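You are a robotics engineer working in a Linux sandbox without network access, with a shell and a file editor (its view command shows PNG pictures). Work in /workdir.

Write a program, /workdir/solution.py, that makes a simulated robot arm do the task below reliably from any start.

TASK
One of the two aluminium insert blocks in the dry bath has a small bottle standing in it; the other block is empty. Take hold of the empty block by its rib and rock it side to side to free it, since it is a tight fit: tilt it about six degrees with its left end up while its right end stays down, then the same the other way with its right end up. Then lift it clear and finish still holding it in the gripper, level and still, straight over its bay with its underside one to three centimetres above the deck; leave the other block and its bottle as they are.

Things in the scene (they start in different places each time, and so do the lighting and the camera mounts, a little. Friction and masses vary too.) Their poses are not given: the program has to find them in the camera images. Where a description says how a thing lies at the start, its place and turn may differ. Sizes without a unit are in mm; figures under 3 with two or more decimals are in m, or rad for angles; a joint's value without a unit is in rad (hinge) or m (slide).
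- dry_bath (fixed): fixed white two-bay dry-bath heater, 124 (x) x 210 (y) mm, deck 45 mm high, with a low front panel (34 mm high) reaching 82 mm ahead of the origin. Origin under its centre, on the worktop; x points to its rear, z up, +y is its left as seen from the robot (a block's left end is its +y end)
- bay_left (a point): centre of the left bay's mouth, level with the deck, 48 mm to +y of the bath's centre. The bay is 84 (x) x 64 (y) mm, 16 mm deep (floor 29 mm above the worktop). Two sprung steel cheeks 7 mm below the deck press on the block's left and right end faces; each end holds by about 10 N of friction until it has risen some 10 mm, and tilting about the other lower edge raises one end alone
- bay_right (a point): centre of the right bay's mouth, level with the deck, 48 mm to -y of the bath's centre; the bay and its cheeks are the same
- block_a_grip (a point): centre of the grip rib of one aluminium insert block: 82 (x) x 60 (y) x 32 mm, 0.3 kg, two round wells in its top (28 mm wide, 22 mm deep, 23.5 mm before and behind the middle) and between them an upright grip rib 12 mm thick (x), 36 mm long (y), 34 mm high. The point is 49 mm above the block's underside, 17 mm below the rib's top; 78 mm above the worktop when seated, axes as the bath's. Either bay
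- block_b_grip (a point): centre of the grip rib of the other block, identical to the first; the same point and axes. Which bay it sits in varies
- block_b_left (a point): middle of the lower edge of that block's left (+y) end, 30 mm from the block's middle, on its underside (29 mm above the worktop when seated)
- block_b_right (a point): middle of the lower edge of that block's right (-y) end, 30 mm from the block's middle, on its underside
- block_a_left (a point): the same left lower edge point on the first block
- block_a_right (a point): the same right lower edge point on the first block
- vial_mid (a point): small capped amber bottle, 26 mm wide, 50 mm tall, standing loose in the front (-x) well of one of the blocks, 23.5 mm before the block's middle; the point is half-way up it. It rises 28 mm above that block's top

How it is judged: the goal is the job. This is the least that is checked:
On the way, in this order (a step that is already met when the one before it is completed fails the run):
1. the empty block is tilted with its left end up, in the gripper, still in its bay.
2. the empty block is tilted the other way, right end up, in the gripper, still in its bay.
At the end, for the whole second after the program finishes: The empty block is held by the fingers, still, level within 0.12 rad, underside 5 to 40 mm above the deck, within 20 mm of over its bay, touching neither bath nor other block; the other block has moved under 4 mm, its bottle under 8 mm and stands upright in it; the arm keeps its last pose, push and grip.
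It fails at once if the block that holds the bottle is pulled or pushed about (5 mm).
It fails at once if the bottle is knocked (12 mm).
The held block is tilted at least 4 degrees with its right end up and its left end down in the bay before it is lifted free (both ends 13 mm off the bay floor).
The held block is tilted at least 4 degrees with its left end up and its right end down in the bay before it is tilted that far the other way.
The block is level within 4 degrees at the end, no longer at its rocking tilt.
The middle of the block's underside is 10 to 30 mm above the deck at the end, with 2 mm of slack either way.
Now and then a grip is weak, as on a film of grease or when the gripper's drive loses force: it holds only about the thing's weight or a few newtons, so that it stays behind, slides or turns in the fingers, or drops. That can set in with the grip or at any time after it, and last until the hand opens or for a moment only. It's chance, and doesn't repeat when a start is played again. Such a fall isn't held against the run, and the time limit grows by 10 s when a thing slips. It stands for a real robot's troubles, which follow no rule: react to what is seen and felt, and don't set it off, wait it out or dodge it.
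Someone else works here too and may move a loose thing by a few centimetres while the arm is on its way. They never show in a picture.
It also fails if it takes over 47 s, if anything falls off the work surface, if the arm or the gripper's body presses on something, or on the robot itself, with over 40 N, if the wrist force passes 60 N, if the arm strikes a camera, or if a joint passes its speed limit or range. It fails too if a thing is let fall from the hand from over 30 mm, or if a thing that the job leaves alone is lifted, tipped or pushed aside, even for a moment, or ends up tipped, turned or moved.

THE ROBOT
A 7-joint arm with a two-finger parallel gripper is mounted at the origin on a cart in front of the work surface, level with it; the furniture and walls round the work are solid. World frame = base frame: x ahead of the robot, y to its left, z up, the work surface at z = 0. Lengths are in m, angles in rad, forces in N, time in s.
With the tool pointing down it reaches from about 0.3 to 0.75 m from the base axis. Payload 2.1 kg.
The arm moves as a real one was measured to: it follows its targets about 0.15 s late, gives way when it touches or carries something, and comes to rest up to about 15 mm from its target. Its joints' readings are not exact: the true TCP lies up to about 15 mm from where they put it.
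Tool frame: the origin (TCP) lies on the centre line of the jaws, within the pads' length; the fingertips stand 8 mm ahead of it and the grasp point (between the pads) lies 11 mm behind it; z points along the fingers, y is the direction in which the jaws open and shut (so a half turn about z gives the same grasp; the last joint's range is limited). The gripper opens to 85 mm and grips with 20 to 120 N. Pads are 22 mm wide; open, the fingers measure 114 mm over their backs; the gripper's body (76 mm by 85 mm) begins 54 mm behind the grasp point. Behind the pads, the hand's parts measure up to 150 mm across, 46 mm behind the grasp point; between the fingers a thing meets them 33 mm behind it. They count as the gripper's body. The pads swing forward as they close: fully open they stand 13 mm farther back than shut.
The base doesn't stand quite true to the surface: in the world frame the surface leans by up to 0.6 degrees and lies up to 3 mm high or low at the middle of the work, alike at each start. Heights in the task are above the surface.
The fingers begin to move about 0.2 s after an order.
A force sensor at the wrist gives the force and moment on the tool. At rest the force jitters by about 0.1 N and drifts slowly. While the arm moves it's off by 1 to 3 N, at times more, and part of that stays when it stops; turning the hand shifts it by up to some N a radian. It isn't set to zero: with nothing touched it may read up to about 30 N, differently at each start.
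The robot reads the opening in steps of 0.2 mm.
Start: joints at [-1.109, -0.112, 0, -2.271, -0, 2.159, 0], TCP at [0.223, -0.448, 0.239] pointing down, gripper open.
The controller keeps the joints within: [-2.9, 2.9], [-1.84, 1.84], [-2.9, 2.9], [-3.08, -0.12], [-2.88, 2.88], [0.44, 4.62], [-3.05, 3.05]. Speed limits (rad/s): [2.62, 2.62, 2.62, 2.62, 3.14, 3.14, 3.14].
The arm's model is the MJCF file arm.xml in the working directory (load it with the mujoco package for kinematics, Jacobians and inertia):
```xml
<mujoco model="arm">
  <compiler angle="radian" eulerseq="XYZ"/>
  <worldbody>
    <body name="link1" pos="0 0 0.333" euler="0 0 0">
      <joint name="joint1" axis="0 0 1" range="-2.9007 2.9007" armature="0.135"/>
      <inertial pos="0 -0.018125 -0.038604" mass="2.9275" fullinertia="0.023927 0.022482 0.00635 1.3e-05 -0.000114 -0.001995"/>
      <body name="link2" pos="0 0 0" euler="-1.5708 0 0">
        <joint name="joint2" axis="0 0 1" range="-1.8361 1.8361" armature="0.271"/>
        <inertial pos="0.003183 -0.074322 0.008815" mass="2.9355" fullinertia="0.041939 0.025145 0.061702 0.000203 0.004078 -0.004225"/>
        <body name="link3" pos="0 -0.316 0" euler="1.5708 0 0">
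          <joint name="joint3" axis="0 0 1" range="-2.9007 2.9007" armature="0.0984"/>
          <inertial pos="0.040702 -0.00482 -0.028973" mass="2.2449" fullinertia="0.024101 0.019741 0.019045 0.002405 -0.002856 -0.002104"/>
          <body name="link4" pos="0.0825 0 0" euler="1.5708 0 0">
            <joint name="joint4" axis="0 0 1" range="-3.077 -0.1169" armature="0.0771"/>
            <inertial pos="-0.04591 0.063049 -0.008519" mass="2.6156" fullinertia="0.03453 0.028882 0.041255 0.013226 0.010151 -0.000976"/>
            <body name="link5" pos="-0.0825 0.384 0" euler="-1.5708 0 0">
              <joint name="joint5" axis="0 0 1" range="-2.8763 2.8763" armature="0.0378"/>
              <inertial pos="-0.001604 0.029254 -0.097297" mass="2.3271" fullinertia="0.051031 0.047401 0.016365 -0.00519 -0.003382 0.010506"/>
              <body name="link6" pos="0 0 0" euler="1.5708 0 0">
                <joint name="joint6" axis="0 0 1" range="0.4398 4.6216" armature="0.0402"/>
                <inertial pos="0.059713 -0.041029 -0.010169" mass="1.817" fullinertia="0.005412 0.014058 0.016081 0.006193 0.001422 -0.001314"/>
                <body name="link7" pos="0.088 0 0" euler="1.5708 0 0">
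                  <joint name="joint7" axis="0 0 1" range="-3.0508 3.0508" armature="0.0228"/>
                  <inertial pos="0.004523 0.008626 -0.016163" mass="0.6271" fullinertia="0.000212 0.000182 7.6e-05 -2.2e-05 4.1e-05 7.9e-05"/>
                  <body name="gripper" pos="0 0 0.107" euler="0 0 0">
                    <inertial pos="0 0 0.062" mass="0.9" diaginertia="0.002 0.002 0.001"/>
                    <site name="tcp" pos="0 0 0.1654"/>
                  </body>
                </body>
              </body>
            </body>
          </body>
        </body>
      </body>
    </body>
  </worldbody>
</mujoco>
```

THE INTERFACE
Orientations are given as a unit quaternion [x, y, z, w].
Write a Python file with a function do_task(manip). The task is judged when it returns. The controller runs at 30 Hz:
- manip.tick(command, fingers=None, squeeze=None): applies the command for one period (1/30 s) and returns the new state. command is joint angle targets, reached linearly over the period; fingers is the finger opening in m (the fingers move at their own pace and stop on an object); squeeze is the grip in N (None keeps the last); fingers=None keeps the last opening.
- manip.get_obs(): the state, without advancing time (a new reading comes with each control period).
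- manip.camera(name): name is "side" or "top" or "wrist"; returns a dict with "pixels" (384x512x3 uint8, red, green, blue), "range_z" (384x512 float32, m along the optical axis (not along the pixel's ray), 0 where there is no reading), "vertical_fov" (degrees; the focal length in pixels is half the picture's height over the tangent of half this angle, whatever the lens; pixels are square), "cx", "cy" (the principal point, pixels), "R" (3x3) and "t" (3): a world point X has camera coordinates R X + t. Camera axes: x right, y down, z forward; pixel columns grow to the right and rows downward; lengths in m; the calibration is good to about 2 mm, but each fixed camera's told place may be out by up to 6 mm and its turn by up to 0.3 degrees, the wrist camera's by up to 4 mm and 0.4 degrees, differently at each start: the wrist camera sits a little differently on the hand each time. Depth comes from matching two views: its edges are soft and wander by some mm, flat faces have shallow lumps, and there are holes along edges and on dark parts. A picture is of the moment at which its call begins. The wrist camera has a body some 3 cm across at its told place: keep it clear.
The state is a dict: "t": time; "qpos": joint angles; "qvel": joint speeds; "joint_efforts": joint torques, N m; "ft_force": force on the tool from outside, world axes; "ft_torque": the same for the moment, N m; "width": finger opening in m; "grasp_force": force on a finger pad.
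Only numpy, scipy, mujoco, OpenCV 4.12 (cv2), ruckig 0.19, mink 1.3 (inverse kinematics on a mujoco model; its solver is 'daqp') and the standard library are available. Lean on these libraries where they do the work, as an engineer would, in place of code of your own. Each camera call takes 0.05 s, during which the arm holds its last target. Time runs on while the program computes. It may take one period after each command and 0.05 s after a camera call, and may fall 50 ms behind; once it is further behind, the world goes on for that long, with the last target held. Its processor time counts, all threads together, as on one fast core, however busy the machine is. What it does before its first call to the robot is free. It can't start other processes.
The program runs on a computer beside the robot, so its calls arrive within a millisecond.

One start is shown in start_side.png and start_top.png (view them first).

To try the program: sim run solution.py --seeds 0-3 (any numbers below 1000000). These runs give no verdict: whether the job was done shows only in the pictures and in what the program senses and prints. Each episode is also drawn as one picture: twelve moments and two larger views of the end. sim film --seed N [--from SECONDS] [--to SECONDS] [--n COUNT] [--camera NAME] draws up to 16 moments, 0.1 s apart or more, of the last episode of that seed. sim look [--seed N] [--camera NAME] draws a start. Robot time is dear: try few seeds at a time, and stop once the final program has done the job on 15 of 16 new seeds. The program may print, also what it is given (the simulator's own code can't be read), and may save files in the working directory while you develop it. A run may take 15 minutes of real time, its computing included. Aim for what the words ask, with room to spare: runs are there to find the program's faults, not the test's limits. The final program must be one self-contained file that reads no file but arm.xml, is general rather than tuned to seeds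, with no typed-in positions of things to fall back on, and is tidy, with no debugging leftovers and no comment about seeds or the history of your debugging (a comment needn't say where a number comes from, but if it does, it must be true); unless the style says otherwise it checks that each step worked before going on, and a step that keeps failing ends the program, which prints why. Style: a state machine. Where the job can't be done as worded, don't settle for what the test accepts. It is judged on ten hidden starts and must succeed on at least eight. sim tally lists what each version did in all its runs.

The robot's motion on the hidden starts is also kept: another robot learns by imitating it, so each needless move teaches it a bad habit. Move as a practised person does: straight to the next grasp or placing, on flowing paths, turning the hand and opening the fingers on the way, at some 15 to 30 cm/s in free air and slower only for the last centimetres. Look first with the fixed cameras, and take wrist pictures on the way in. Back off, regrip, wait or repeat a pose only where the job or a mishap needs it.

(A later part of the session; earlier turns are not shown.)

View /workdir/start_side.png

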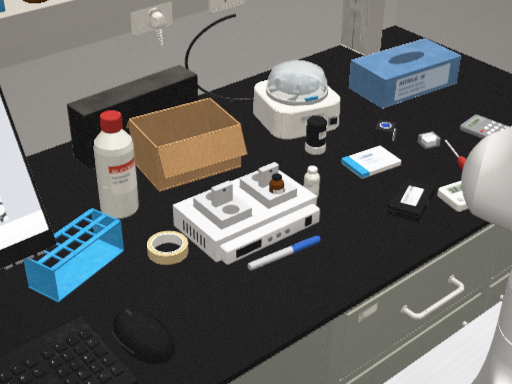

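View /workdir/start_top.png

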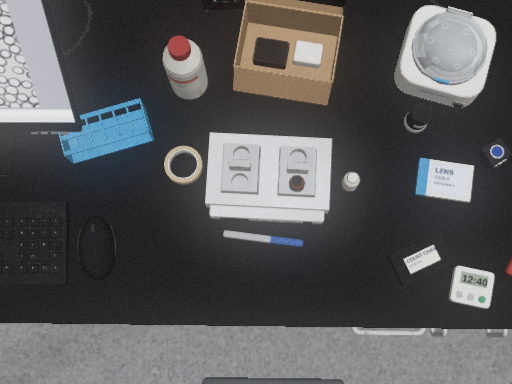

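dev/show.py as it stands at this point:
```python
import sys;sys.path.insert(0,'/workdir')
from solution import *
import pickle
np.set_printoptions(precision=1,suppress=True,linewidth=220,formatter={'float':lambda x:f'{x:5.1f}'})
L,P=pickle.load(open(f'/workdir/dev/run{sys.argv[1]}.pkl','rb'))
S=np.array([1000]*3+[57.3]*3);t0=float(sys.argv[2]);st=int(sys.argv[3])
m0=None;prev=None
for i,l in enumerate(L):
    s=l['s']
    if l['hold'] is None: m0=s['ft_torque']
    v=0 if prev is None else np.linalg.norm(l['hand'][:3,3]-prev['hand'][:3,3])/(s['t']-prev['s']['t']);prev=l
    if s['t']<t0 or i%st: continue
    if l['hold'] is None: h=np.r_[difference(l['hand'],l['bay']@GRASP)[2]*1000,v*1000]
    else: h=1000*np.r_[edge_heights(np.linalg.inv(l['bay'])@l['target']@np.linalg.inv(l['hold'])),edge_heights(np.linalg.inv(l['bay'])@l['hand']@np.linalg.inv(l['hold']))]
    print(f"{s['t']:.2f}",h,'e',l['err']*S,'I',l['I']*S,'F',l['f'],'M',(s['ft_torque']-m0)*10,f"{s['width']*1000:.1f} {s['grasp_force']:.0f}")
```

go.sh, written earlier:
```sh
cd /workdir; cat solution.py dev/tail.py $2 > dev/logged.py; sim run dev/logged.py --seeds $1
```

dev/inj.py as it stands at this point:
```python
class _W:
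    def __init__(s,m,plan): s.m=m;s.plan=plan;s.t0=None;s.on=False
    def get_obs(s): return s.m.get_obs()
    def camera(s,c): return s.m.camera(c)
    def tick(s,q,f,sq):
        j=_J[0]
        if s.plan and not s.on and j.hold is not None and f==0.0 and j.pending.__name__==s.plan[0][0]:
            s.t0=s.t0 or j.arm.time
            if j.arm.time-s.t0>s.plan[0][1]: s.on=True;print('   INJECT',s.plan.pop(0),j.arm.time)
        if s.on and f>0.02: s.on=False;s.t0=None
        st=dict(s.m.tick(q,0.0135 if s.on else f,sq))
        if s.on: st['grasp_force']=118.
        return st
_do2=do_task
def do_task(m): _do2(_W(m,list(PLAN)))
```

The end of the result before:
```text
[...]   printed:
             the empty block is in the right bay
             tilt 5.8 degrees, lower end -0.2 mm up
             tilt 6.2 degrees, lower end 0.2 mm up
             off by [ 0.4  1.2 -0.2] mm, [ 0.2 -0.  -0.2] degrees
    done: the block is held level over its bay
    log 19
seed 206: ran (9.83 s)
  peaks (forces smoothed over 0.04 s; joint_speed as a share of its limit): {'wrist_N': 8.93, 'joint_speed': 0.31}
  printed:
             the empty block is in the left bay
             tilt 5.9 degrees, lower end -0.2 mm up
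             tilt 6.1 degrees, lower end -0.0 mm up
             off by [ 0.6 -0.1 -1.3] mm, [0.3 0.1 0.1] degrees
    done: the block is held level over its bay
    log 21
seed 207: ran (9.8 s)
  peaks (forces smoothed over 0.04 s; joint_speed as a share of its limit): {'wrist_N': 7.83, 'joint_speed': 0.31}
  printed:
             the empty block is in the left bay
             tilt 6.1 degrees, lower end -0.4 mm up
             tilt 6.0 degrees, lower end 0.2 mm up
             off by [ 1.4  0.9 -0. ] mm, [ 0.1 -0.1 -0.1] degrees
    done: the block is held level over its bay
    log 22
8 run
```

```bash
cd /workdir; python dev/show.py 18 3.4 2 | cut -c1-230 | head -75
```

```bash
cd /workdir; bash dev/go.sh 208-215 | grep -v -E "view|s  (locate|reach|grip|rock_|lift|verify)|drawn"
```

```text
3.43 [  0.6   0.6] e [ -0.7  -0.5  -0.7   0.1  -0.0  -0.2] I [  0.6   0.1   2.9   0.3  -0.6  -0.3] F [ -0.1   0.2   0.3] M [  0.0   0.0   0.0] 37.9 0
3.50 [  0.6   2.6] e [ -0.6  -0.4  -0.6   0.1  -0.0  -0.2] I [  0.5   0.0   2.8   0.3  -0.6  -0.4] F [  0.2   0.0   0.1] M [  0.0   0.0   0.0] 37.9 0
3.57 [  0.3   8.9] e [ -0.2  -0.3  -0.4   0.1  -0.1  -0.2] I [  0.4  -0.0   2.6   0.3  -0.6  -0.4] F [ -0.2  -0.3   0.2] M [  0.0   0.0   0.0] 37.9 0
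3.63 [ -0.0   8.3] e [  0.2  -0.1  -0.0   0.1  -0.1  -0.2] I [  0.3  -0.1   2.6   0.3  -0.6  -0.5] F [  0.0  -0.0  -0.3] M [  0.0   0.0   0.0] 34.4 0
3.70 [ -0.2   3.4] e [  0.4   0.1   0.1   0.1  -0.2  -0.2] I [  0.4  -0.1   2.6   0.4  -0.7  -0.5] F [  0.1  -0.0  -0.2] M [  0.0   0.0   0.0] 24.6 0
3.77 [ -0.2   0.8] e [  0.4   0.1   0.1   0.1  -0.2  -0.1] I [  0.4  -0.1   2.6   0.4  -0.7  -0.5] F [  0.0   0.1   0.0] M [  0.0   0.0   0.0] 16.7 0
3.83 [ -0.2   0.4] e [  0.4   0.1   0.1   0.1  -0.2  -0.1] I [  0.4  -0.1   2.6   0.4  -0.7  -0.5] F [  0.9   0.4  -0.2] M [  0.0   0.0   0.0] 13.2 1
3.90 [  0.2   6.2] e [ -0.2   0.1  -0.3   0.1  -0.0  -0.1] I [  0.4  -0.1   2.6   0.4  -0.7  -0.5] F [ -0.3   1.0  -2.1] M [  0.0   0.0   0.0] 9.9 118
4.02 [  0.1   0.0   0.0  -0.0] e [  0.1   0.0   0.0  -0.0   0.0  -0.0] I [  0.4  -0.1   2.6   0.4  -0.7  -0.5] F [ -0.2   1.5   2.0] M [  2.2  -2.8   0.2] 9.9 118
4.08 [  0.3  -0.0   0.1   0.0] e [ -0.0  -0.1  -0.0   0.0   0.1   0.0] I [  0.4  -0.1   2.6   0.4  -0.7  -0.5] F [ -1.0   0.6  -0.4] M [ -1.3  -0.9   0.5] 9.9 118
4.15 [  0.7  -0.0   0.3  -0.0] e [ -0.0  -0.2   0.0   0.0   0.1   0.2] I [  0.4  -0.1   2.6   0.4  -0.7  -0.5] F [ -1.5  -0.2  -1.2] M [ -4.1   0.9   1.6] 9.9 117
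4.22 [  1.3  -0.0   0.7  -0.0] e [ -0.1  -0.1   0.0  -0.0   0.2   0.2] I [  0.4  -0.1   2.6   0.4  -0.6  -0.5] F [ -2.6   0.2  -0.7] M [ -2.9   3.8   1.2] 9.9 117
4.28 [  2.0   0.0   1.3  -0.1] e [ -0.1   0.1   0.1  -0.0   0.3   0.3] I [  0.4  -0.1   2.6   0.4  -0.6  -0.4] F [ -2.8   0.5  -0.3] M [ -3.2   5.5   1.1] 9.9 117
4.35 [  2.6  -0.0   2.0  -0.1] e [ -0.0   0.2   0.1  -0.1   0.3   0.2] I [  0.4  -0.1   2.6   0.4  -0.5  -0.4] F [ -2.2   0.5  -1.7] M [ -4.0   3.6   1.1] 9.9 117
4.42 [  3.3   0.0   2.7  -0.1] e [  0.0   0.3   0.1  -0.1   0.3   0.2] I [  0.4  -0.1   2.6   0.3  -0.5  -0.3] F [ -1.6   0.3  -3.2] M [ -3.8   1.2   0.9] 9.9 117
4.48 [  4.0  -0.0   3.4  -0.0] e [  0.1  -0.1  -0.0  -0.1   0.4   0.2] I [  0.4  -0.1   2.6   0.3  -0.4  -0.3] F [ -1.7   0.8  -3.2] M [ -1.9   0.6   0.7] 9.9 116
4.55 [  4.6  -0.0   4.2   0.1] e [  0.2  -0.6  -0.1  -0.1   0.4   0.2] I [  0.4  -0.1   2.6   0.3  -0.3  -0.2] F [ -1.1   0.5  -4.1] M [ -1.8  -0.4   0.6] 9.9 114
4.62 [  5.3   0.0   5.1   0.3] e [  0.3  -1.1  -0.3  -0.1   0.3   0.2] I [  0.4  -0.1   2.6   0.3  -0.2  -0.2] F [ -0.8   1.0  -4.2] M [ -0.7  -1.3   0.7] 10.3 91
4.68 [  5.8  -0.0   5.8   0.4] e [  0.3  -1.3  -0.4  -0.1   0.3   0.1] I [  0.5  -0.2   2.6   0.3  -0.2  -0.2] F [ -1.2   0.8  -4.0] M [ -2.4  -1.1   0.4] 9.8 119
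4.75 [  6.1  -0.0   6.3   0.4] e [  0.3  -1.2  -0.4  -0.1   0.3   0.1] I [  0.5  -0.3   2.6   0.2  -0.1  -0.2] F [ -1.0   0.8  -4.9] M [ -2.0  -1.9   0.4] 9.8 119
4.82 [  6.2  -0.0   6.6   0.4] e [  0.3  -1.2  -0.4  -0.2   0.2   0.1] I [  0.5  -0.3   2.6   0.2  -0.1  -0.1] F [ -0.7   1.2  -5.0] M [ -2.2  -1.8   0.4] 9.8 119
4.88 [  6.3  -0.0   6.7   0.3] e [  0.3  -1.2  -0.4  -0.2   0.2   0.1] I [  0.5  -0.4   2.6   0.2  -0.0  -0.1] F [ -0.7   0.7  -5.2] M [ -3.6  -2.3   0.3] 9.8 119
5.00 [  3.8  -0.2   4.2   0.0] e [  0.3  -1.2  -0.4  -0.2   0.2   0.1] I [  0.5  -0.5   2.6   0.1   0.0  -0.1] F [ -0.8   1.0  -5.1] M [ -4.0  -2.1   0.1] 9.8 119
5.07 [  3.9  -0.1   4.2   0.0] e [  0.2  -1.1  -0.3  -0.2   0.2   0.1] I [  0.5  -0.6   2.6   0.1   0.0  -0.1] F [ -1.2   1.0  -4.8] M [ -3.6  -1.8   0.1] 9.8 119
5.13 [  4.2  -0.0   4.2   0.0] e [  0.2  -0.8  -0.1  -0.1   0.2   0.1] I [  0.6  -0.6   2.6   0.1   0.1  -0.1] F [ -0.9   1.1  -4.3] M [ -2.7  -2.0  -0.1] 9.8 119
5.20 [  4.7  -0.0   4.2   0.0] e [  0.2  -0.6  -0.0   0.1   0.2   0.1] I [  0.6  -0.7   2.6   0.0   0.1  -0.0] F [ -0.7   0.5  -6.1] M [ -5.3  -3.4   0.2] 9.8 119
5.27 [  5.2  -0.0   4.5  -0.0] e [  0.2  -0.2   0.2   0.3   0.2   0.1] I [  0.6  -0.7   2.6   0.1   0.1  -0.0] F [ -1.2  -0.2  -5.3] M [ -7.9  -2.3   0.3] 9.8 119
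5.33 [  5.7  -0.0   4.9  -0.0] e [  0.2   0.3   0.2   0.3   0.1   0.1] I [  0.6  -0.7   2.6   0.1   0.2   0.0] F [ -1.1   0.5  -5.7] M [ -6.0  -2.4   0.3] 9.8 119
5.40 [  6.1  -0.0   5.5  -0.1] e [  0.2   0.6   0.2   0.1   0.0   0.1] I [  0.6  -0.7   2.6   0.2   0.2   0.0] F [ -1.1   0.3  -5.7] M [ -5.6  -2.0   0.0] 9.8 119
5.47 [  6.2  -0.0   5.9  -0.2] e [  0.2   0.7   0.2  -0.0  -0.0   0.1] I [  0.6  -0.6   2.6   0.2   0.2   0.1] F [ -0.7   0.1  -5.4] M [ -6.7  -1.9   0.0] 9.8 119
5.53 [  6.3  -0.0   6.1  -0.2] e [  0.2   0.7   0.2  -0.1  -0.1   0.0] I [  0.6  -0.6   2.6   0.2   0.2   0.1] F [ -1.2  -0.3  -5.7] M [ -8.3  -2.2  -0.2] 9.8 119
5.65 [  6.5   0.2   6.4  -0.0] e [  0.2   0.7   0.2  -0.1  -0.0   0.0] I [  0.6  -0.6   2.6   0.2   0.2   0.1] F [ -1.3  -0.2  -5.7] M [ -9.2  -0.8  -0.1] 9.8 119
5.72 [  6.4   0.2   6.2  -0.2] e [  0.3   0.7   0.3  -0.1  -0.0   0.0] I [  0.6  -0.5   2.6   0.2   0.2   0.1] F [ -1.5  -0.3  -1.0] M [ -7.5  -0.2   0.3] 9.8 119
5.78 [  6.0   0.2   5.8  -0.5] e [  0.5   0.9   0.6  -0.1  -0.1  -0.0] I [  0.7  -0.5   2.6   0.1   0.2   0.1] F [  1.2   1.2   4.1] M [  1.2  -7.7  -0.9] 9.8 121
5.85 [  5.5   0.2   5.5  -0.5] e [  0.6   0.8   0.6  -0.1  -0.2  -0.1] I [  0.7  -0.4   2.6   0.1   0.1   0.1] F [  2.2   0.4   3.8] M [ -1.0 -10.3  -1.1] 9.8 121
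5.92 [  4.9   0.2   4.9  -0.5] e [  0.5   0.6   0.7  -0.1  -0.3  -0.1] I [  0.7  -0.4   2.6   0.1   0.1   0.1] F [  0.3   0.3   7.1] M [ -0.7  -6.5  -0.6] 9.8 121
5.98 [  4.2   0.2   4.3  -0.5] e [  0.4   0.5   0.7  -0.0  -0.4  -0.1] I [  0.8  -0.3   2.6   0.1   0.0   0.0] F [ -0.9   0.3   8.6] M [ -0.6  -3.8  -0.1] 9.8 121
6.05 [  3.6   0.2   3.7  -0.4] e [  0.3   0.4   0.6  -0.0  -0.5  -0.0] I [  0.8  -0.3   2.6   0.1  -0.1   0.0] F [ -0.7   0.3   8.2] M [  0.4  -3.6   0.1] 9.8 121
6.12 [  2.9   0.2   3.1  -0.3] e [  0.3   0.3   0.5  -0.0  -0.5  -0.0] I [  0.8  -0.3   2.6   0.1  -0.2   0.0] F [ -1.5   0.8   8.6] M [  1.1  -3.8   0.2] 9.8 121
6.18 [  2.2   0.2   2.5  -0.2] e [  0.4   0.2   0.4  -0.0  -0.4  -0.0] I [  0.8  -0.3   2.6   0.1  -0.3   0.0] F [ -0.7   1.1   8.7] M [  1.5  -3.6   0.0] 9.8 121
6.25 [  1.6   0.2   1.9  -0.1] e [  0.4   0.1   0.3  -0.1  -0.3  -0.0] I [  0.8  -0.3   2.6   0.1  -0.3   0.0] F [ -0.8   1.2   8.5] M [  1.6  -3.6   0.0] 9.8 121
6.32 [  0.9   0.2   1.4  -0.0] e [  0.4  -0.0   0.2  -0.1  -0.2  -0.0] I [  0.9  -0.3   2.6   0.0  -0.4   0.0] F [ -0.3   1.2   8.6] M [  1.8  -3.5   0.0] 9.8 121
6.38 [  0.2   0.2   0.8   0.0] e [  0.4  -0.2   0.2  -0.1  -0.2  -0.0] I [  0.9  -0.3   2.6   0.0  -0.4   0.0] F [ -0.4   1.3   9.7] M [  2.2  -2.6   0.2] 9.8 122
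6.45 [  0.0   0.4   0.2   0.2] e [  0.4  -0.3   0.0  -0.0  -0.2  -0.0] I [  0.9  -0.3   2.6   0.0  -0.5   0.0] F [ -2.5   0.0  12.1] M [ -1.2   0.3   0.1] 9.8 122
6.52 [  0.0   1.1   0.4   0.9] e [  0.0   0.1  -0.4   0.0  -0.1   0.0] I [  0.9  -0.3   2.6   0.0  -0.5  -0.0] F [ -1.6   0.7   1.3] M [  1.5  -1.0   0.7] 9.8 120
6.58 [ -0.0   1.8   0.5   1.6] e [ -0.2   0.8  -0.5  -0.1  -0.1  -0.0] I [  0.9  -0.3   2.6   0.0  -0.5   0.0] F [ -1.3   0.7  -1.2] M [  3.8  -1.6   0.2] 9.8 120
6.65 [ -0.0   2.4   0.7   2.4] e [ -0.2   0.6  -0.6  -0.1  -0.1  -0.0] I [  0.9  -0.2   2.6   0.0  -0.5  -0.0] F [ -0.8   0.1  -3.3] M [  0.5  -2.4   0.2] 9.8 119
6.72 [ -0.0   3.1   0.7   3.2] e [ -0.2   0.5  -0.7  -0.0  -0.0  -0.0] I [  0.9  -0.2   2.6  -0.0  -0.6  -0.0] F [ -0.9  -0.3  -3.1] M [  1.2  -2.1   0.5] 9.8 120
6.78 [ -0.0   3.8   0.8   4.0] e [ -0.2   0.3  -0.8   0.0  -0.0  -0.0] I [  0.9  -0.2   2.6  -0.0  -0.6  -0.0] F [ -0.5  -0.0  -2.8] M [  0.7  -2.7   0.3] 9.8 120
6.85 [ -0.0   4.4   0.9   4.7] e [ -0.3   0.4  -0.9   0.1  -0.1   0.0] I [  0.9  -0.1   2.6  -0.0  -0.6  -0.0] F [ -0.8   0.3  -2.8] M [  2.3  -1.7   0.5] 9.8 120
6.92 [ -0.0   5.1   0.9   5.4] e [ -0.3   0.3  -0.9   0.1  -0.1  -0.0] I [  0.9  -0.1   2.6   0.0  -0.6  -0.0] F [ -1.4   0.5  -2.1] M [  2.8  -1.3   0.5] 9.8 120
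6.98 [ -0.0   5.6   1.0   6.1] e [ -0.3   0.3  -1.0   0.1  -0.1  -0.0] I [  0.9  -0.1   2.6   0.0  -0.6  -0.0] F [ -1.4   0.4  -2.6] M [  3.5  -1.0   0.4] 9.8 120
7.05 [ -0.0   6.0   1.0   6.7] e [ -0.3   0.2  -1.0   0.1  -0.1   0.0] I [  0.8  -0.1   2.6   0.0  -0.6  -0.0] F [ -1.8   0.9  -2.3] M [  4.0  -0.2   0.4] 9.8 120
7.12 [ -0.0   6.2   1.0   7.2] e [ -0.4   0.2  -1.1   0.1  -0.0   0.0] I [  0.8  -0.1   2.6   0.1  -0.6  -0.0] F [ -2.7   1.1  -0.9] M [  4.9   2.3   0.3] 9.8 120
7.18 [ -0.0   6.3   1.0   7.3] e [ -0.4   0.2  -1.0   0.1  -0.0   0.0] I [  0.8  -0.1   2.6   0.1  -0.6  -0.0] F [ -3.0   1.7  -0.8] M [  6.8   3.6   0.3] 9.8 120
7.25 [ -0.0   6.3   1.0   7.3] e [ -0.4   0.3  -1.0   0.1  -0.0   0.0] I [  0.8  -0.0   2.6   0.1  -0.6   0.0] F [ -2.8   1.2  -0.9] M [  7.0   3.4   0.5] 9.8 120
7.37 [ -1.0   5.5  -0.3   6.4] e [ -0.5   0.2  -1.0   0.1  -0.1   0.0] I [  0.7  -0.0   2.6   0.1  -0.6   0.0] F [ -2.7   1.1  -1.0] M [  6.5   3.5   0.3] 9.8 120
7.43 [ -0.3   6.1  -0.1   6.6] e [ -0.6   0.1  -1.0   0.2  -0.1   0.0] I [  0.7  -0.0   2.6   0.2  -0.7   0.0] F [ -0.6   1.1  -7.0] M [  5.9  -1.9   0.7] 9.8 119
7.50 [  0.9   7.1   0.2   6.8] e [ -0.5  -0.3  -0.5   0.1  -0.0   0.0] I [  0.7  -0.0   2.6   0.2  -0.7   0.0] F [  0.4  -0.1  -8.1] M [ -0.2  -5.1   0.2] 9.8 119
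7.57 [  2.7   8.6   1.0   7.3] e [ -0.5  -0.2   0.0   0.1   0.1   0.0] I [  0.7  -0.0   2.6   0.2  -0.7   0.0] F [ -1.2  -0.1  -9.1] M [  1.4  -0.8   0.1] 9.8 119
7.63 [  5.0  10.4   1.9   7.8] e [ -0.8   0.0   0.9   0.1   0.1   0.0] I [  0.6  -0.0   2.6   0.2  -0.6   0.0] F [ -2.3   0.0  -9.1] M [  2.6   3.8  -0.3] 9.8 119
7.70 [  7.6  12.6   3.1   8.6] e [ -1.0   0.1   2.0   0.0   0.2  -0.0] I [  0.6  -0.0   2.6   0.3  -0.6   0.0] F [ -2.4   0.8  -8.3] M [  2.3   2.8  -0.0] 9.8 119
7.77 [ 10.2  14.8   5.7  10.7] e [ -1.3   0.1   2.0  -0.0   0.3  -0.0] I [  0.5  -0.0   2.6   0.3  -0.6   0.0] F [ -2.9   0.1  -3.3] M [ -1.0   3.7  -0.2] 9.8 120
7.83 [ 12.9  17.0  10.3  15.0] e [ -1.5   1.4  -0.0   0.1   0.5  -0.1] I [  0.4  -0.0   2.6   0.3  -0.5   0.0] F [ -1.8  -0.9  -5.1] M [ -1.6   2.6   0.5] 9.8 119
7.95 [ 17.6  20.8  17.5  21.2] e [ -1.5   1.5  -2.4   0.1   0.6  -0.2] I [  0.3   0.1   2.6   0.3  -0.4  -0.0] F [ -0.2  -0.5  -2.6] M [ -1.1  -4.2   0.9] 9.8 120
8.02 [ 20.2  23.0  19.2  22.6] e [ -1.5   0.6  -1.5   0.1   0.7  -0.2] I [  0.2   0.2   2.6   0.3  -0.3  -0.0] F [ -0.4   0.4  -2.8] M [ -1.2  -4.2   1.0] 9.8 120
8.08 [ 22.9  25.2  20.2  23.0] e [ -1.1  -0.5   0.3   0.1   0.6  -0.2] I [  0.1   0.2   2.6   0.3  -0.1  -0.1] F [ -0.2   0.5  -3.1] M [ -0.7  -3.9   1.0] 9.8 120
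8.15 [ 25.6  27.4  21.4  23.7] e [ -1.0  -1.0   1.7   0.0   0.4  -0.2] I [  0.1   0.1   2.6   0.3  -0.0  -0.1] F [ -0.1   0.4  -3.7] M [ -0.9  -3.9   1.0] 9.8 120
8.22 [ 28.2  29.6  23.5  25.3] e [ -1.4  -0.7   2.3   0.0   0.3  -0.2] I [  0.0   0.1   2.6   0.3   0.1  -0.2] F [ -0.5   0.4  -3.6] M [ -1.2  -4.1   1.0] 9.8 120
8.28 [ 30.7  31.7  26.5  27.8] e [ -2.1   0.0   1.9  -0.0   0.2  -0.1] I [ -0.1   0.0   2.6   0.3   0.1  -0.2] F [ -0.0   0.6  -3.5] M [ -1.8  -4.4   1.0] 9.8 120
8.35 [ 32.8  33.4  29.9  30.8] e [ -2.6   0.7   1.0  -0.0   0.2  -0.1] I [ -0.2   0.1   2.6   0.3   0.2  -0.2] F [  0.4  -0.0  -3.0] M [ -2.2  -4.6   1.0] 9.8 120
8.42 [ 34.4  34.7  32.8  33.3] e [ -2.5   1.0   0.1  -0.0   0.2  -0.1] I [ -0.4   0.1   2.6   0.3   0.2  -0.2] F [  0.5   0.1  -3.1] M [ -2.5  -4.6   1.1] 9.8 120
8.48 [ 35.4  35.5  34.7  34.9] e [ -1.9   0.6  -0.3  -0.1   0.1  -0.1] I [ -0.5   0.2   2.6   0.3   0.2  -0.2] F [ -0.2  -0.6  -3.0] M [ -2.4  -4.3   1.0] 9.8 120
8.55 [ 35.9  35.9  35.6  35.6] e [ -1.4   0.0  -0.2  -0.1   0.1  -0.1] I [ -0.6   0.2   2.6   0.3   0.3  -0.3] F [  0.4   0.1  -2.9] M [ -1.7  -4.2   1.0] 9.8 120
8.62 [ 36.0  36.0  35.7  35.6] e [ -1.2  -0.2   0.2  -0.0   0.0  -0.0] I [ -0.7   0.2   2.6   0.3   0.3  -0.3] F [  0.0  -0.1  -3.3] M [ -2.0  -4.0   1.1] 9.8 120
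```

```text
seed 208: ran (9.97 s)
  peaks (forces smoothed over 0.04 s; joint_speed as a share of its limit): {'wrist_N': 11.25, 'joint_speed': 0.29}
  printed:
             the empty block is in the left bay
             tilt 5.8 degrees, lower end -0.3 mm up
             tilt 6.0 degrees, lower end 0.1 mm up
             off by [ 1.2  1.4 -0.9] mm, [ 0.1 -0.  -0.1] degrees
    done: the block is held level over its bay
    log 24
seed 209: ran (10.07 s)
  peaks (forces smoothed over 0.04 s; joint_speed as a share of its limit): {'wrist_N': 9.5, 'joint_speed': 0.36}
  printed:
             the empty block is in the left bay
             tilt 5.9 degrees, lower end -0.1 mm up
             tilt 6.1 degrees, lower end 0.1 mm up
             off by [-0.2 -0.1  0.6] mm, [-0.4 -0.1 -0.1] degrees
    done: the block is held level over its bay
    log 23
seed 210: ran (9.8 s)
  peaks (forces smoothed over 0.04 s; joint_speed as a share of its limit): {'wrist_N': 10.22, 'joint_speed': 0.3}
  printed:
             the empty block is in the left bay
             tilt 5.8 degrees, lower end -0.2 mm up
             tilt 6.2 degrees, lower end -0.0 mm up
             off by [0.6 0.7 0.5] mm, [-0.  -0.  -0.1] degrees
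    done: the block is held level over its bay
    log 26
seed 211: ran (9.6 s)
  peaks (forces smoothed over 0.04 s; joint_speed as a share of its limit): {'wrist_N': 8.54, 'joint_speed': 0.3}
  printed:
             the empty block is in the right bay
             tilt 6.0 degrees, lower end -0.2 mm up
             tilt 5.9 degrees, lower end -0.1 mm up
             off by [ 0.2  0.7 -1.2] mm, [ 0.1 -0.1 -0.1] degrees
    done: the block is held level over its bay
    log 25
seed 212: ran (9.9 s)
  peaks (forces smoothed over 0.04 s; joint_speed as a share of its limit): {'wrist_N': 8.81, 'joint_speed': 0.28}
  printed:
             the empty block is in the left bay
             tilt 5.8 degrees, lower end 0.1 mm up
             tilt 5.9 degrees, lower end -0.2 mm up
             off by [ 0.1 -0.1 -0.3] mm, [-0.  -0.1 -0. ] degrees
    done: the block is held level over its bay
    log 29
seed 213: ran (9.63 s)
  peaks (forces smoothed over 0.04 s; joint_speed as a share of its limit): {'wrist_N': 9.39, 'joint_speed': 0.34}
  printed:
             the empty block is in the right bay
             tilt 5.8 degrees, lower end -0.2 mm up
             tilt 6.3 degrees, lower end 0.0 mm up
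             off by [0.6 0.4 0.2] mm, [-0.  -0.1 -0. ] degrees
    done: the block is held level over its bay
    log 28
seed 214: ran (9.77 s)
  peaks (forces smoothed over 0.04 s; joint_speed as a share of its limit): {'wrist_N': 10.76, 'joint_speed': 0.28}
  printed:
             the empty block is in the left bay
             tilt 5.8 degrees, lower end -0.1 mm up
             tilt 6.3 degrees, lower end -0.1 mm up
             off by [ 0.9  1.2 -0.6] mm, [ 0.  -0.2 -0.1] degrees
    done: the block is held level over its bay
    log 27
seed 215: ran (9.87 s)
  peaks (forces smoothed over 0.04 s; joint_speed as a share of its limit): {'wrist_N': 9.68, 'joint_speed': 0.26}
  printed:
             the empty block is in the right bay
             tilt 5.8 degrees, lower end 0.0 mm up
             tilt 6.1 degrees, lower end 0.1 mm up
             off by [ 0.8  0.9 -0.4] mm, [ 0.2 -0.  -0.1] degrees
    done: the block is held level over its bay
    log 30
8 run
```

```bash
cd /workdir; sed -e 's/0.0135 if s.on else f/0.0135 if s.on and not s.fake else f/' -e "s/st\['grasp_force'\]=118./st['grasp_force']=5. if s.fake else 118./" -e "s/s.on=True;print/s.on=True;s.fake=len(s.plan[0])>2;print/" dev/inj.py > dev/inj2.py
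(echo "PLAN=[('lift',1.4,'weak reading'),('lift',.9)]"; cat dev/inj2.py) > dev/i3.py
bash dev/go.sh 3 dev/i3.py | cut -c1-170; sim run solution.py --seeds 300-303 | grep -v -E "s  (locate|reach|grip|rock_|lift|verify)"; sed -n '/^class Job/,$p' solution.py
```

```text
seed 3: ran (15.93 s)
  peaks (forces smoothed over 0.04 s; joint_speed as a share of its limit): {'wrist_N': 8.75, 'joint_speed': 0.29}
  printed:
     0.00 s  locate
             the empty block is in the left bay
     0.00 s  reach
       view 2.18 [584.3  28.   39.2  -1.   -1.7   2. ] blk [ 0.3 -1.8  0.1 -0.1 -0.   0.2] hand [-43.1 -46.8 127.3   1.1   1.7   2.1]
       view 2.43 [584.3  28.   39.1  -0.9  -1.7   2. ] blk [-0.2 -0.3  0.1  0.1 -0.1  0. ] hand [-16.1 -17.4 100.7   0.3   1.5   0.8]
       view 2.68 [584.3  28.   39.1  -0.8  -1.8   2. ] blk [-0.9  0.6 -0.   0.1  0.   0.4] hand [ 1.  -4.5 67.5 -0.7 -0.1 -0.2]
     3.57 s  grip
       view 4.07 [583.4  28.5  38.8  -0.8  -1.8   2.4] blk [-0.7  0.7  0.1 -0.   0.2 -0. ] hand [-0.5 -1.2  0.4 -0.   0.   0.3]
     4.07 s  rock_left
       view 5.08 [582.7  29.2  38.7  -1.   -1.7   2.3] blk [ 0.2 -0.6  2.9  5.8 -0.  -0. ] hand [-0.4 -1.2  0.4  0.5 -0.2  0.3]
             tilt 5.8 degrees, lower end -0.1 mm up
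     5.08 s  rock_right
       view 6.73 [582.7  29.2  39.1  -0.7  -1.9   2.3] blk [ 0.6  0.8  3.2 -6.1 -0.   0.3] hand [-0.6 -1.3  0.4 -0.2 -0.  -0. ]
             tilt 6.1 degrees, lower end -0.0 mm up
     6.73 s  lift
       view 7.32 [582.7  29.2  39.1  -0.8  -1.9   2.3] blk [ 1.4 -1.1 15.6 -4.4  0.   0.3] hand [-0.6 -1.2  0.4  0.  -0.1  0.1]
     8.13 s  verify
       view 8.13 [582.7  29.2  39.1  -0.8  -1.8   2.3] blk [ 0.8  1.5 36.   0.1  0.   0.2] hand [-0.5 -1.2  0.4 -0.1 -0.1  0.1]
       INJECT ('lift', 1.4, 'weak reading') 8.1333
     8.22 s  slip: the fingers lost their pinch
     8.22 s  set_down
       view 8.22 [582.7  29.2  39.1  -0.9  -1.8   2.3] blk [ 0.8  1.3 35.9  0.1  0.   0.2] hand [-0.5 -1.2  0.4  0.  -0.1  0.1]
     8.97 s  release
       view 9.37 [582.7  29.2  38.9  -0.8  -1.8   2.3] blk [ 0.5 -0.2 11.9 -0.2  0.  -0.1] hand [-0.3 -1.4  0.3  0.3  0.1  0. ]
     9.37 s  reach
     9.65 s  grip
       view 10.15 [582.7  29.2  38.8  -0.9  -1.8   2.3] blk [ 0.4 -0.2 11.7 -0.2  0.3 -0.2] hand [-0.4 -0.6  0.5 -0.1 -0.2  0. ]
    10.15 s  lift
       view 10.23 [582.7  29.2  38.8  -0.8  -1.7   2.3] blk [ 0.5 -0.2 11.8 -0.4  0.3 -0.1] hand [-0.5 -0.6  0.5  0.  -0.2 -0.1]
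       INJECT ('lift', 0.9) 10.8167
    11.25 s  verify
       view 11.25 [582.7  29.2  39.   -0.8  -1.8   2.3] blk [ 0.6 -0.2  9.8 -0.   0.3  0. ] hand [ 1.1 -0.7 28.3 -0.2 -0.9 -0. ]
    11.25 s  slip: the block moved 27.9 mm and 0.7 degrees in the fingers
    11.25 s  set_down
       view 11.25 [582.7  29.2  39.   -0.9  -1.8   2.3] blk [ 0.7 -0.3  9.7 -0.1  0.3 -0.1] hand [ 1.  -0.8 28.3 -0.1 -1.   0.1]
    11.25 s  release
       view 11.72 [582.7  29.2  39.   -0.8  -1.8   2.3] blk [ 0.6 -0.3  9.8 -0.1  0.4 -0.2] hand [ 0.6 -0.8 28.2 -0.1 -1.   0.2]
    11.72 s  reach
    12.50 s  grip
       view 13.0 [582.7  29.2  38.8  -0.9  -1.8   2.3] blk [ 0.4 -0.2  9.7 -0.1  0.9 -0.1] hand [-0.5  0.2  0.7  0.2 -0.3 -0.1]
    13.00 s  lift
       view 13.25 [582.7  29.2  38.9  -0.9  -1.8   2.3] blk [ 0.6 -0.1 10.6 -0.1  0.5 -0.1] hand [-0.5  0.3  0.7  0.1 -0.2 -0.1]
    14.13 s  verify
       view 14.13 [582.7  29.2  39.1  -0.9  -1.8   2.3] blk [ 1.3 -0.5 34.5  0.1 -0.2 -0.1] hand [-0.5  0.3  0.8 -0.  -0.2  0. ]
       view 14.58 [582.7  29.2  39.2  -0.9  -1.8   2.3] blk [ 1.3 -0.4 34.4  0.  -0.2 -0.1] hand [-0.5  0.3  0.8  0.  -0.1 -0. ]
             off by [ 1.3 -0.4 -1.6] mm, [ 0.  -0.2 -0.1] degrees
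    done: the block is held level over its bay
    log 31
seed 3 drawn, picture: /workdir/pics/film_41_3.png
1 run
seed 300: ran (9.97 s)
  peaks (forces smoothed over 0.04 s; joint_speed as a share of its limit): {'wrist_N': 11.75, 'joint_speed': 0.31}
  printed:
             the empty block is in the left bay
             tilt 5.8 degrees, lower end -0.2 mm up
             tilt 6.1 degrees, lower end -0.0 mm up
             off by [ 1.3  1.2 -1.4] mm, [ 0.1 -0.  -0. ] degrees
    done: the block is held level over its bay
seed 301: ran (10.03 s)
  peaks (forces smoothed over 0.04 s; joint_speed as a share of its limit): {'wrist_N': 8.92, 'joint_speed': 0.29}
  printed:
             the empty block is in the left bay
             tilt 5.8 degrees, lower end -0.1 mm up
             tilt 6.0 degrees, lower end -0.1 mm up
             off by [ 0.8  1.3 -0.1] mm, [ 0.1 -0.1 -0. ] degrees
    done: the block is held level over its bay
seed 302: ran (9.53 s)
  peaks (forces smoothed over 0.04 s; joint_speed as a share of its limit): {'wrist_N': 10.31, 'joint_speed': 0.31}
  printed:
             the empty block is in the right bay
             tilt 5.9 degrees, lower end 0.0 mm up
             tilt 6.0 degrees, lower end -0.0 mm up
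             off by [ 0.7 -0.1 -0.7] mm, [-0.  -0.1 -0.1] degrees
    done: the block is held level over its bay
seed 303: ran (10.03 s)
  peaks (forces smoothed over 0.04 s; joint_speed as a share of its limit): {'wrist_N': 9.69, 'joint_speed': 0.33}
  printed:
             the empty block is in the left bay
             tilt 6.0 degrees, lower end -0.3 mm up
             tilt 6.2 degrees, lower end 0.1 mm up
             off by [-0.2  0.   0.5] mm, [-0.3 -0.  -0.1] degrees
    done: the block is held level over its bay
seed 300 drawn, picture: /workdir/pics/film_45_300.png
seed 301 drawn, picture: /workdir/pics/film_45_301.png
seed 302 drawn, picture: /workdir/pics/film_45_302.png
seed 303 drawn, picture: /workdir/pics/film_45_303.png
4 run
class Job:
    """Each state is a method that does one step, checks it and returns the next state."""

    def __init__(self, manip):
        self.arm = Arm(manip)
        self.bath = self.side = self.bay = self.view = None
        self.gripped = self.hold = None     # the hand's pose on the block: as gripped, and now
        self.merge = None                   # fading offset between the hand and a new move's path
        self.pending = self.rock_left       # the step to go on with after a grip
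        self.grips = 0

    def run(self):
        state = self.locate
        while state is not None:
            print(f"{self.arm.time:5.2f} s  {state.__name__}")
            try:
                state = state()
            except Slipped as reason:
                print(f"{self.arm.time:5.2f} s  slip: {reason}")
                state = self.set_down

    # -- sensing

    def look(self):
        """Update the view from a wrist picture; False if the block was not made out."""
        points = wrist_cloud(self.arm.picture("wrist"), self.arm.hand)
        view = find_block(points, self.bay, self.arm.hand)
        if view is not None:
            self.view, self.bay = view, view.bay
        return view is not None

    def survey(self):
        """Find the bay and its seated block afresh, relative to the hand."""
        picture = self.arm.picture("wrist")
        yaw = np.arctan2(self.bath[1, 0], self.bath[0, 0])
        scene = point_cloud(picture, stride=3)
        scene = scene[scene[:, 2] < self.arm.hand[2, 3] - 0.02]
        bath, _ = match_bath(scene, self.bath[:2, 3], (0.036, 0.036), [yaw], self.bath[2, 3])
        bay = bath @ bay_from_bath(self.side)
        view = find_block(wrist_cloud(picture, self.arm.hand), bay, self.arm.hand)
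        if view is not None:
            if front_well_fill(scene, view.block) > 0:
                raise Abort("the block taken for empty has something in its front well")
            view.centre_bay()
            self.view, self.bay = view, view.bay
        return view is not None

    def inspect(self, wrench, integrate):
        """Look at the held block, see that it has not slipped, and return its pose in the bay."""
        for _ in range(3):
            if self.look():
                break
            self.arm.step(self.arm.target, wrench, integrate)
        else:
            raise Slipped("the block is not to be seen in the hand")
        self.check_hold(self.gripped, 0.004, np.radians(3))
        return self.view.block_in_bay

    def check_hold(self, earlier, shift, turn):
        moved = difference(self.view.hand_on_block, earlier)
        shifted, turned = np.linalg.norm(moved[:3]), np.linalg.norm(moved[3:])
        if shifted > shift or turned > turn:
            raise Slipped(f"the block moved {1000 * shifted:.1f} mm and "
                          f"{np.degrees(turned):.1f} degrees in the fingers")

    def heights_at(self, hand):
        """Heights of the held block's lower edges for a pose of the hand."""
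        return edge_heights(np.linalg.inv(self.bay) @ hand @ np.linalg.inv(self.hold))

    def pinching(self):
        state = self.arm.state
        return abs(state["width"] - 2 * RIB_HALF[0]) < 0.004 and state["grasp_force"] > 0.4 * SQUEEZE

    # -- moving the held block

    def wrench(self, lift, roll):
        return np.r_[lift * self.bay[:3, 2], roll * self.bay[:3, 0]]

    def carry(self, heights, wrench, integrate):
        """One period towards the given edge heights, merging smoothly from the hand's last target."""
        arm = self.arm
        target = self.bay @ in_bay(*heights) @ self.hold
        if self.merge is None:
            self.merge = Profile(difference(arm.target, target), [0.02] * 3 + [0.2] * 3, [0.1] * 3 + [1.0] * 3)
        arm.step(displaced(target, self.merge.step(np.zeros(6), arm.dt)), wrench, integrate)
        if not self.pinching():
            raise Slipped("the fingers lost their pinch")

    def rock(self, side):
        """Seat the other end, then raise the left (+1) or right (-1) end to the rocking angle."""
        arm = self.arm
        up, down = (0, 1) if side > 0 else (1, 0)
        goal = 2 * BLOCK_HALF[1] * np.sin(ROCK_ANGLE)
        for _ in range(3):
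            heights = np.maximum(self.heights_at(arm.target), 0.0)
            begun = min(heights[up], goal)
            # One coordinate runs through both parts: below zero it is the other end's height.
            travel = Profile([-heights[down] if heights[down] > 0.001 else begun], [0.010], [0.04])
            wrench, deadline = np.zeros(6), arm.time + 3.5
            self.merge = None
            while arm.time < deadline:
                x = travel.step([goal], arm.dt)[0]
                heights[down], heights[up] = max(-x, 0.0), max(x, begun)
                felt = self.heights_at(arm.hand)
                # Pressing while an end goes down, and pulling less than one cheek holds while an
                # end goes up, keeps the other end on the floor.
                lowering = felt[down] > 0.001 and x < 0.002
                wrench += 0.5 * (self.wrench(-7.0 if lowering else 5.0, 0.35 * side) - wrench)
                self.carry(heights, wrench, SEATED)
                if travel.arrived and felt[up] - felt[down] > goal - 0.0004:
                    break
            seen = edge_heights(self.inspect(wrench, SEATED))
            tilt = np.arcsin((seen[up] - seen[down]) / (2 * BLOCK_HALF[1]))
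            print(f"         tilt {np.degrees(tilt):.1f} degrees, lower end {1000 * seen[down]:.1f} mm up")
            if tilt > ROCK_ANGLE - np.radians(1) and seen[down] < 0.0015:
                return
            self.hold = self.view.hand_on_block
        raise Slipped("the block does not follow the hand")

    # -- states

    def locate(self):
        for _ in range(3):
            points = point_cloud(self.arm.picture("top"), stride=1)
            ground = np.median(points[np.abs(points[:, 2]) < 0.015, 2])
            bath, _ = match_bath(points[::3], np.array([0.53, 0.0]), (0.25, 0.4),
                                 np.radians(np.arange(-60, 61, 10)), ground, cell=0.008)
            yaws = np.arctan2(bath[1, 0], bath[0, 0]) + np.radians(np.arange(-8, 9, 2))
            self.bath, misfit = match_bath(points, bath[:2, 3], (0.02, 0.02), yaws, ground)
            # A well without depth readings is taken to hold the bottle, whose cap is dark.
            fill = {side: np.nan_to_num(front_well_fill(points, self.bath @ bay_from_bath(side)), nan=0.02)
                    for side in (1, -1)}
            self.side = min(fill, key=fill.get)
            if misfit < 0.014 and fill[self.side] < -0.005 and fill[-self.side] > 0.005:
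                self.bay = self.bath @ bay_from_bath(self.side)
                print(f"         the empty block is in the {'left' if self.side > 0 else 'right'} bay")
                return self.reach
        raise Abort("the top camera shows no bath with one empty block")

    def reach(self):
        """Swoop on to the rib; on the first way in, wrist pictures correct the aim."""
        arm = self.arm
        first = self.view is None
        goal = aim = (self.bay if first else self.view.block) @ GRASP
        path = Swoop(arm.target, goal)
        progress = Profile([0.0], [0.3], [0.7], braking=[0.16])
        correction = Profile(np.zeros(6), [0.04] * 3 + [0.15] * 3, [0.25] * 3 + [1.0] * 3)
        looks = [0.15, 0.10, 0.06] if first else []
        arm.fingers = OPENING
        while not (progress.arrived and correction.arrived):
            to_go = path.length - progress.position[0]
            if looks and to_go < looks[0]:
                looks.pop(0)
                if self.survey():
                    aim = self.view.block @ GRASP
                elif self.view is None and not looks:
                    raise Abort("the wrist camera does not show the block")
                arm.tare()
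            along = path.at(progress.step([path.length], arm.dt)[0])
            arm.step(displaced(along, correction.step(difference(aim, goal), arm.dt)))
            if to_go < 0.06 and arm.force[2] > 15.0:
                return self.back_off
        return self.grip

    def back_off(self):
        """The fingers came down on something: rise over the rib and aim again."""
        arm = self.arm
        arm.restart()
        start, rise = arm.target, Profile([0.0], [0.1], [0.5])
        while not rise.arrived:
            arm.step(start @ pose((0, 0, -rise.step([0.03], arm.dt)[0])))
        return self.release

    def grip(self):
        arm = self.arm
        deadline = arm.time + 1.0
        while not self.pinching():
            arm.fingers = closing(arm.fingers)
            touching = arm.state["width"] < 2 * RIB_HALF[0] + 0.010
            if not touching:
                arm.tare()
            arm.step(arm.target, integrate=np.full(6, 0.0 if touching else 1.0))
            if arm.time > deadline:
                raise Slipped("the fingers did not close firmly on the rib")
        if not self.look():
            raise Slipped("the block is not to be seen in the hand")
        self.gripped = self.hold = self.view.hand_on_block
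        off = difference(self.hold, GRASP)
        if abs(off[1]) > 0.008 or off[2] > 0.008:
            raise Slipped("the grip is off the middle of the rib")
        if edge_heights(self.view.block_in_bay).max() < 0.002:
            self.view.centre_bay()
            self.bay = self.view.bay
        arm.restart()
        return self.pending

    def rock_left(self):
        self.rock(+1)
        self.pending = self.rock_right
        return self.pending

    def rock_right(self):
        self.rock(-1)
        self.pending = self.lift
        return self.pending

    def lift(self):
        """Draw the block up out of the cheeks, levelling it on the way."""
        arm = self.arm
        start = self.heights_at(arm.target)
        rise = Profile([start.min()], [0.04], [0.12])
        deadline, checked = arm.time + 4.0, False
        self.merge = None
        while not (rise.arrived and checked):
            share = (rise.step([FINAL_RISE], arm.dt)[0] - start.min()) / (FINAL_RISE - start.min())
            lowest = self.heights_at(arm.hand).min()
            # The arm's spring builds up most of the pull, so that it fades as the block comes free.
            wrench = self.wrench(BLOCK_WEIGHT + (5.0 if lowest < CHEEK_REACH / 2 else 0.0), 0.0)
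            integrate = FREE if rise.arrived else SEATED
            self.carry(start + share * (FINAL_RISE - start), wrench, integrate)
            if lowest > CHEEK_REACH and not checked:
                self.inspect(wrench, integrate)
                checked = True
            if arm.time > deadline:
                raise Slipped("the block does not come out of its bay")
        return self.verify

    def verify(self):
        """See that the block hangs level at its height, and stays put in the fingers."""
        weight = self.wrench(BLOCK_WEIGHT, 0.0)
        self.inspect(weight, FREE)
        for _ in range(4):
            self.hold, self.merge = self.view.hand_on_block, None
            for _ in range(12):
                self.carry((FINAL_RISE, FINAL_RISE), weight, FREE)
            off = difference(self.inspect(weight, FREE), pose((0, 0, FINAL_RISE)))
            self.check_hold(self.hold, 0.0015, np.radians(1.5))
            print(f"         off by {np.round(1000 * off[:3], 1)} mm, {np.round(np.degrees(off[3:]), 1)} degrees")
            if np.abs(off[:3]).max() < 0.005 and np.linalg.norm(off[3:5]) < np.radians(2):
                return None
        raise Abort("the block does not settle level over its bay")

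    def set_down(self):
        """If the block still hangs in the fingers above the deck, lower it on to the cheeks."""
        arm = self.arm
        arm.restart()
        if self.look() and edge_heights(self.view.block_in_bay).min() > BAY_DEPTH + 0.002:
            self.hold = self.view.hand_on_block
            goal = self.bay @ in_bay(CHEEK_REACH, CHEEK_REACH) @ self.hold
            path = Swoop(arm.target, goal)
            progress = Profile([0.0], [0.06], [0.4])
            while not progress.arrived and arm.force[2] < 6.0:
                arm.step(path.at(progress.step([path.length], arm.dt)[0]), self.wrench(BLOCK_WEIGHT, 0.0))
        return self.release

    def release(self):
        """Open the hand and see where the block rests, ready to grip it afresh."""
        arm = self.arm
        self.grips += 1
        if self.grips >= MAX_GRIPS:
            raise Abort(f"no firm grip in {MAX_GRIPS} tries")
        arm.restart()
        arm.fingers = OPENING
        deadline = arm.time + 2.0
        while arm.time < deadline:
            arm.step(arm.target, integrate=np.zeros(6))
            if arm.state["width"] > OPENING - 0.004 and self.look():
                arm.tare()
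                return self.reach
        raise Abort("the block is lost from sight")


def do_task(manip):
    try:
        Job(manip).run()
        print("done: the block is held level over its bay")
    except Abort as reason:
        print(f"gave up: {reason}")
```

View /workdir/pics/film_45_302.png

```bash
cd /workdir; sim tally; rm -f dev/run*.pkl
```

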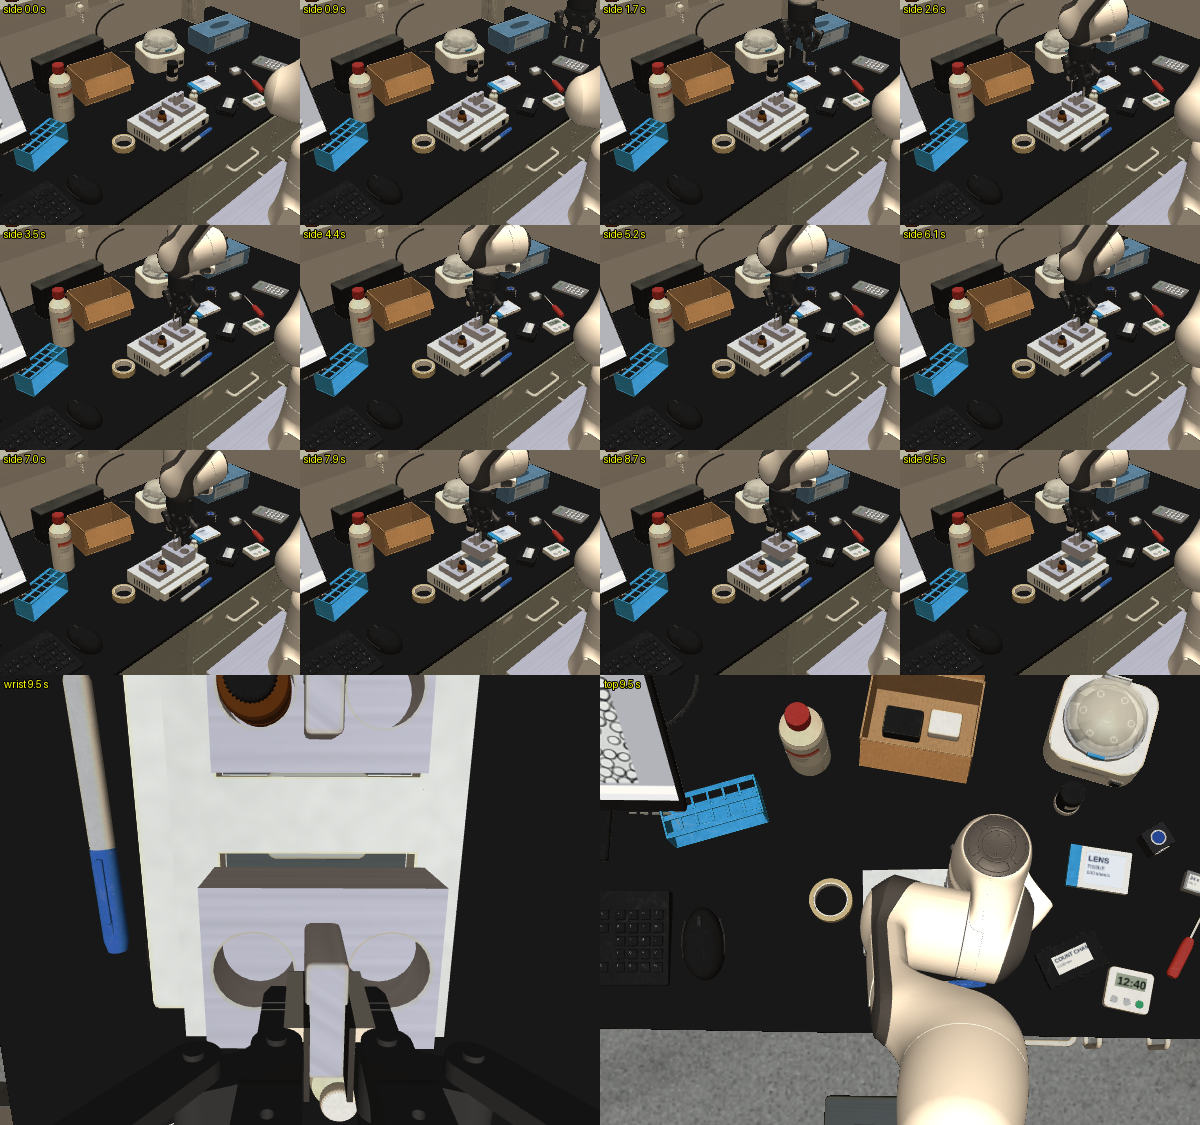

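```text
version 1, dev/cap.py: 6 runs, on seeds 0-5; peak wrist force 0 N, highest fall 0 mm, largest shift of a thing to be left alone 0 mm
version 2, dev/hover.py: 2 runs, on seeds 6-7; peak wrist force 1 N, highest fall 0 mm, largest shift of a thing to be left alone 0 mm
version 3, dev/th.py: 1 runs, on seeds 0; peak wrist force 0 N, highest fall 0 mm, largest shift of a thing to be left alone 0 mm
version 4, dev/logged.py: 1 runs, on seeds 0; peak wrist force 16 N, highest fall 0 mm, largest shift of a thing to be left alone 0 mm
version 5, dev/logged.py: 4 runs, on seeds 6-9; peak wrist force 13 N, highest fall 0 mm, largest shift of a thing to be left alone 0 mm
version 6, dev/logged.py: 1 runs, on seeds 1; peak wrist force 9 N, highest fall 0 mm, largest shift of a thing to be left alone 0 mm
version 7, dev/logged.py: 1 runs, on seeds 2; peak wrist force 10 N, highest fall 11 mm, largest shift of a thing to be left alone 0 mm
version 8, dev/logged.py: 8 runs, on seeds 100-107; peak wrist force 12 N, highest fall 0 mm, largest shift of a thing to be left alone 0 mm
version 9, dev/logged.py: 16 runs, on seeds 200-215; peak wrist force 11 N, highest fall 0 mm, largest shift of a thing to be left alone 0 mm
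version 10, dev/logged.py: 1 runs, on seeds 3; peak wrist force 9 N, highest fall 10 mm, largest shift of a thing to be left alone 0 mm
version 11, solution.py as it stands: 4 runs, on seeds 300-303; peak wrist force 12 N, highest fall 0 mm, largest shift of a thing to be left alone 0 mm
```

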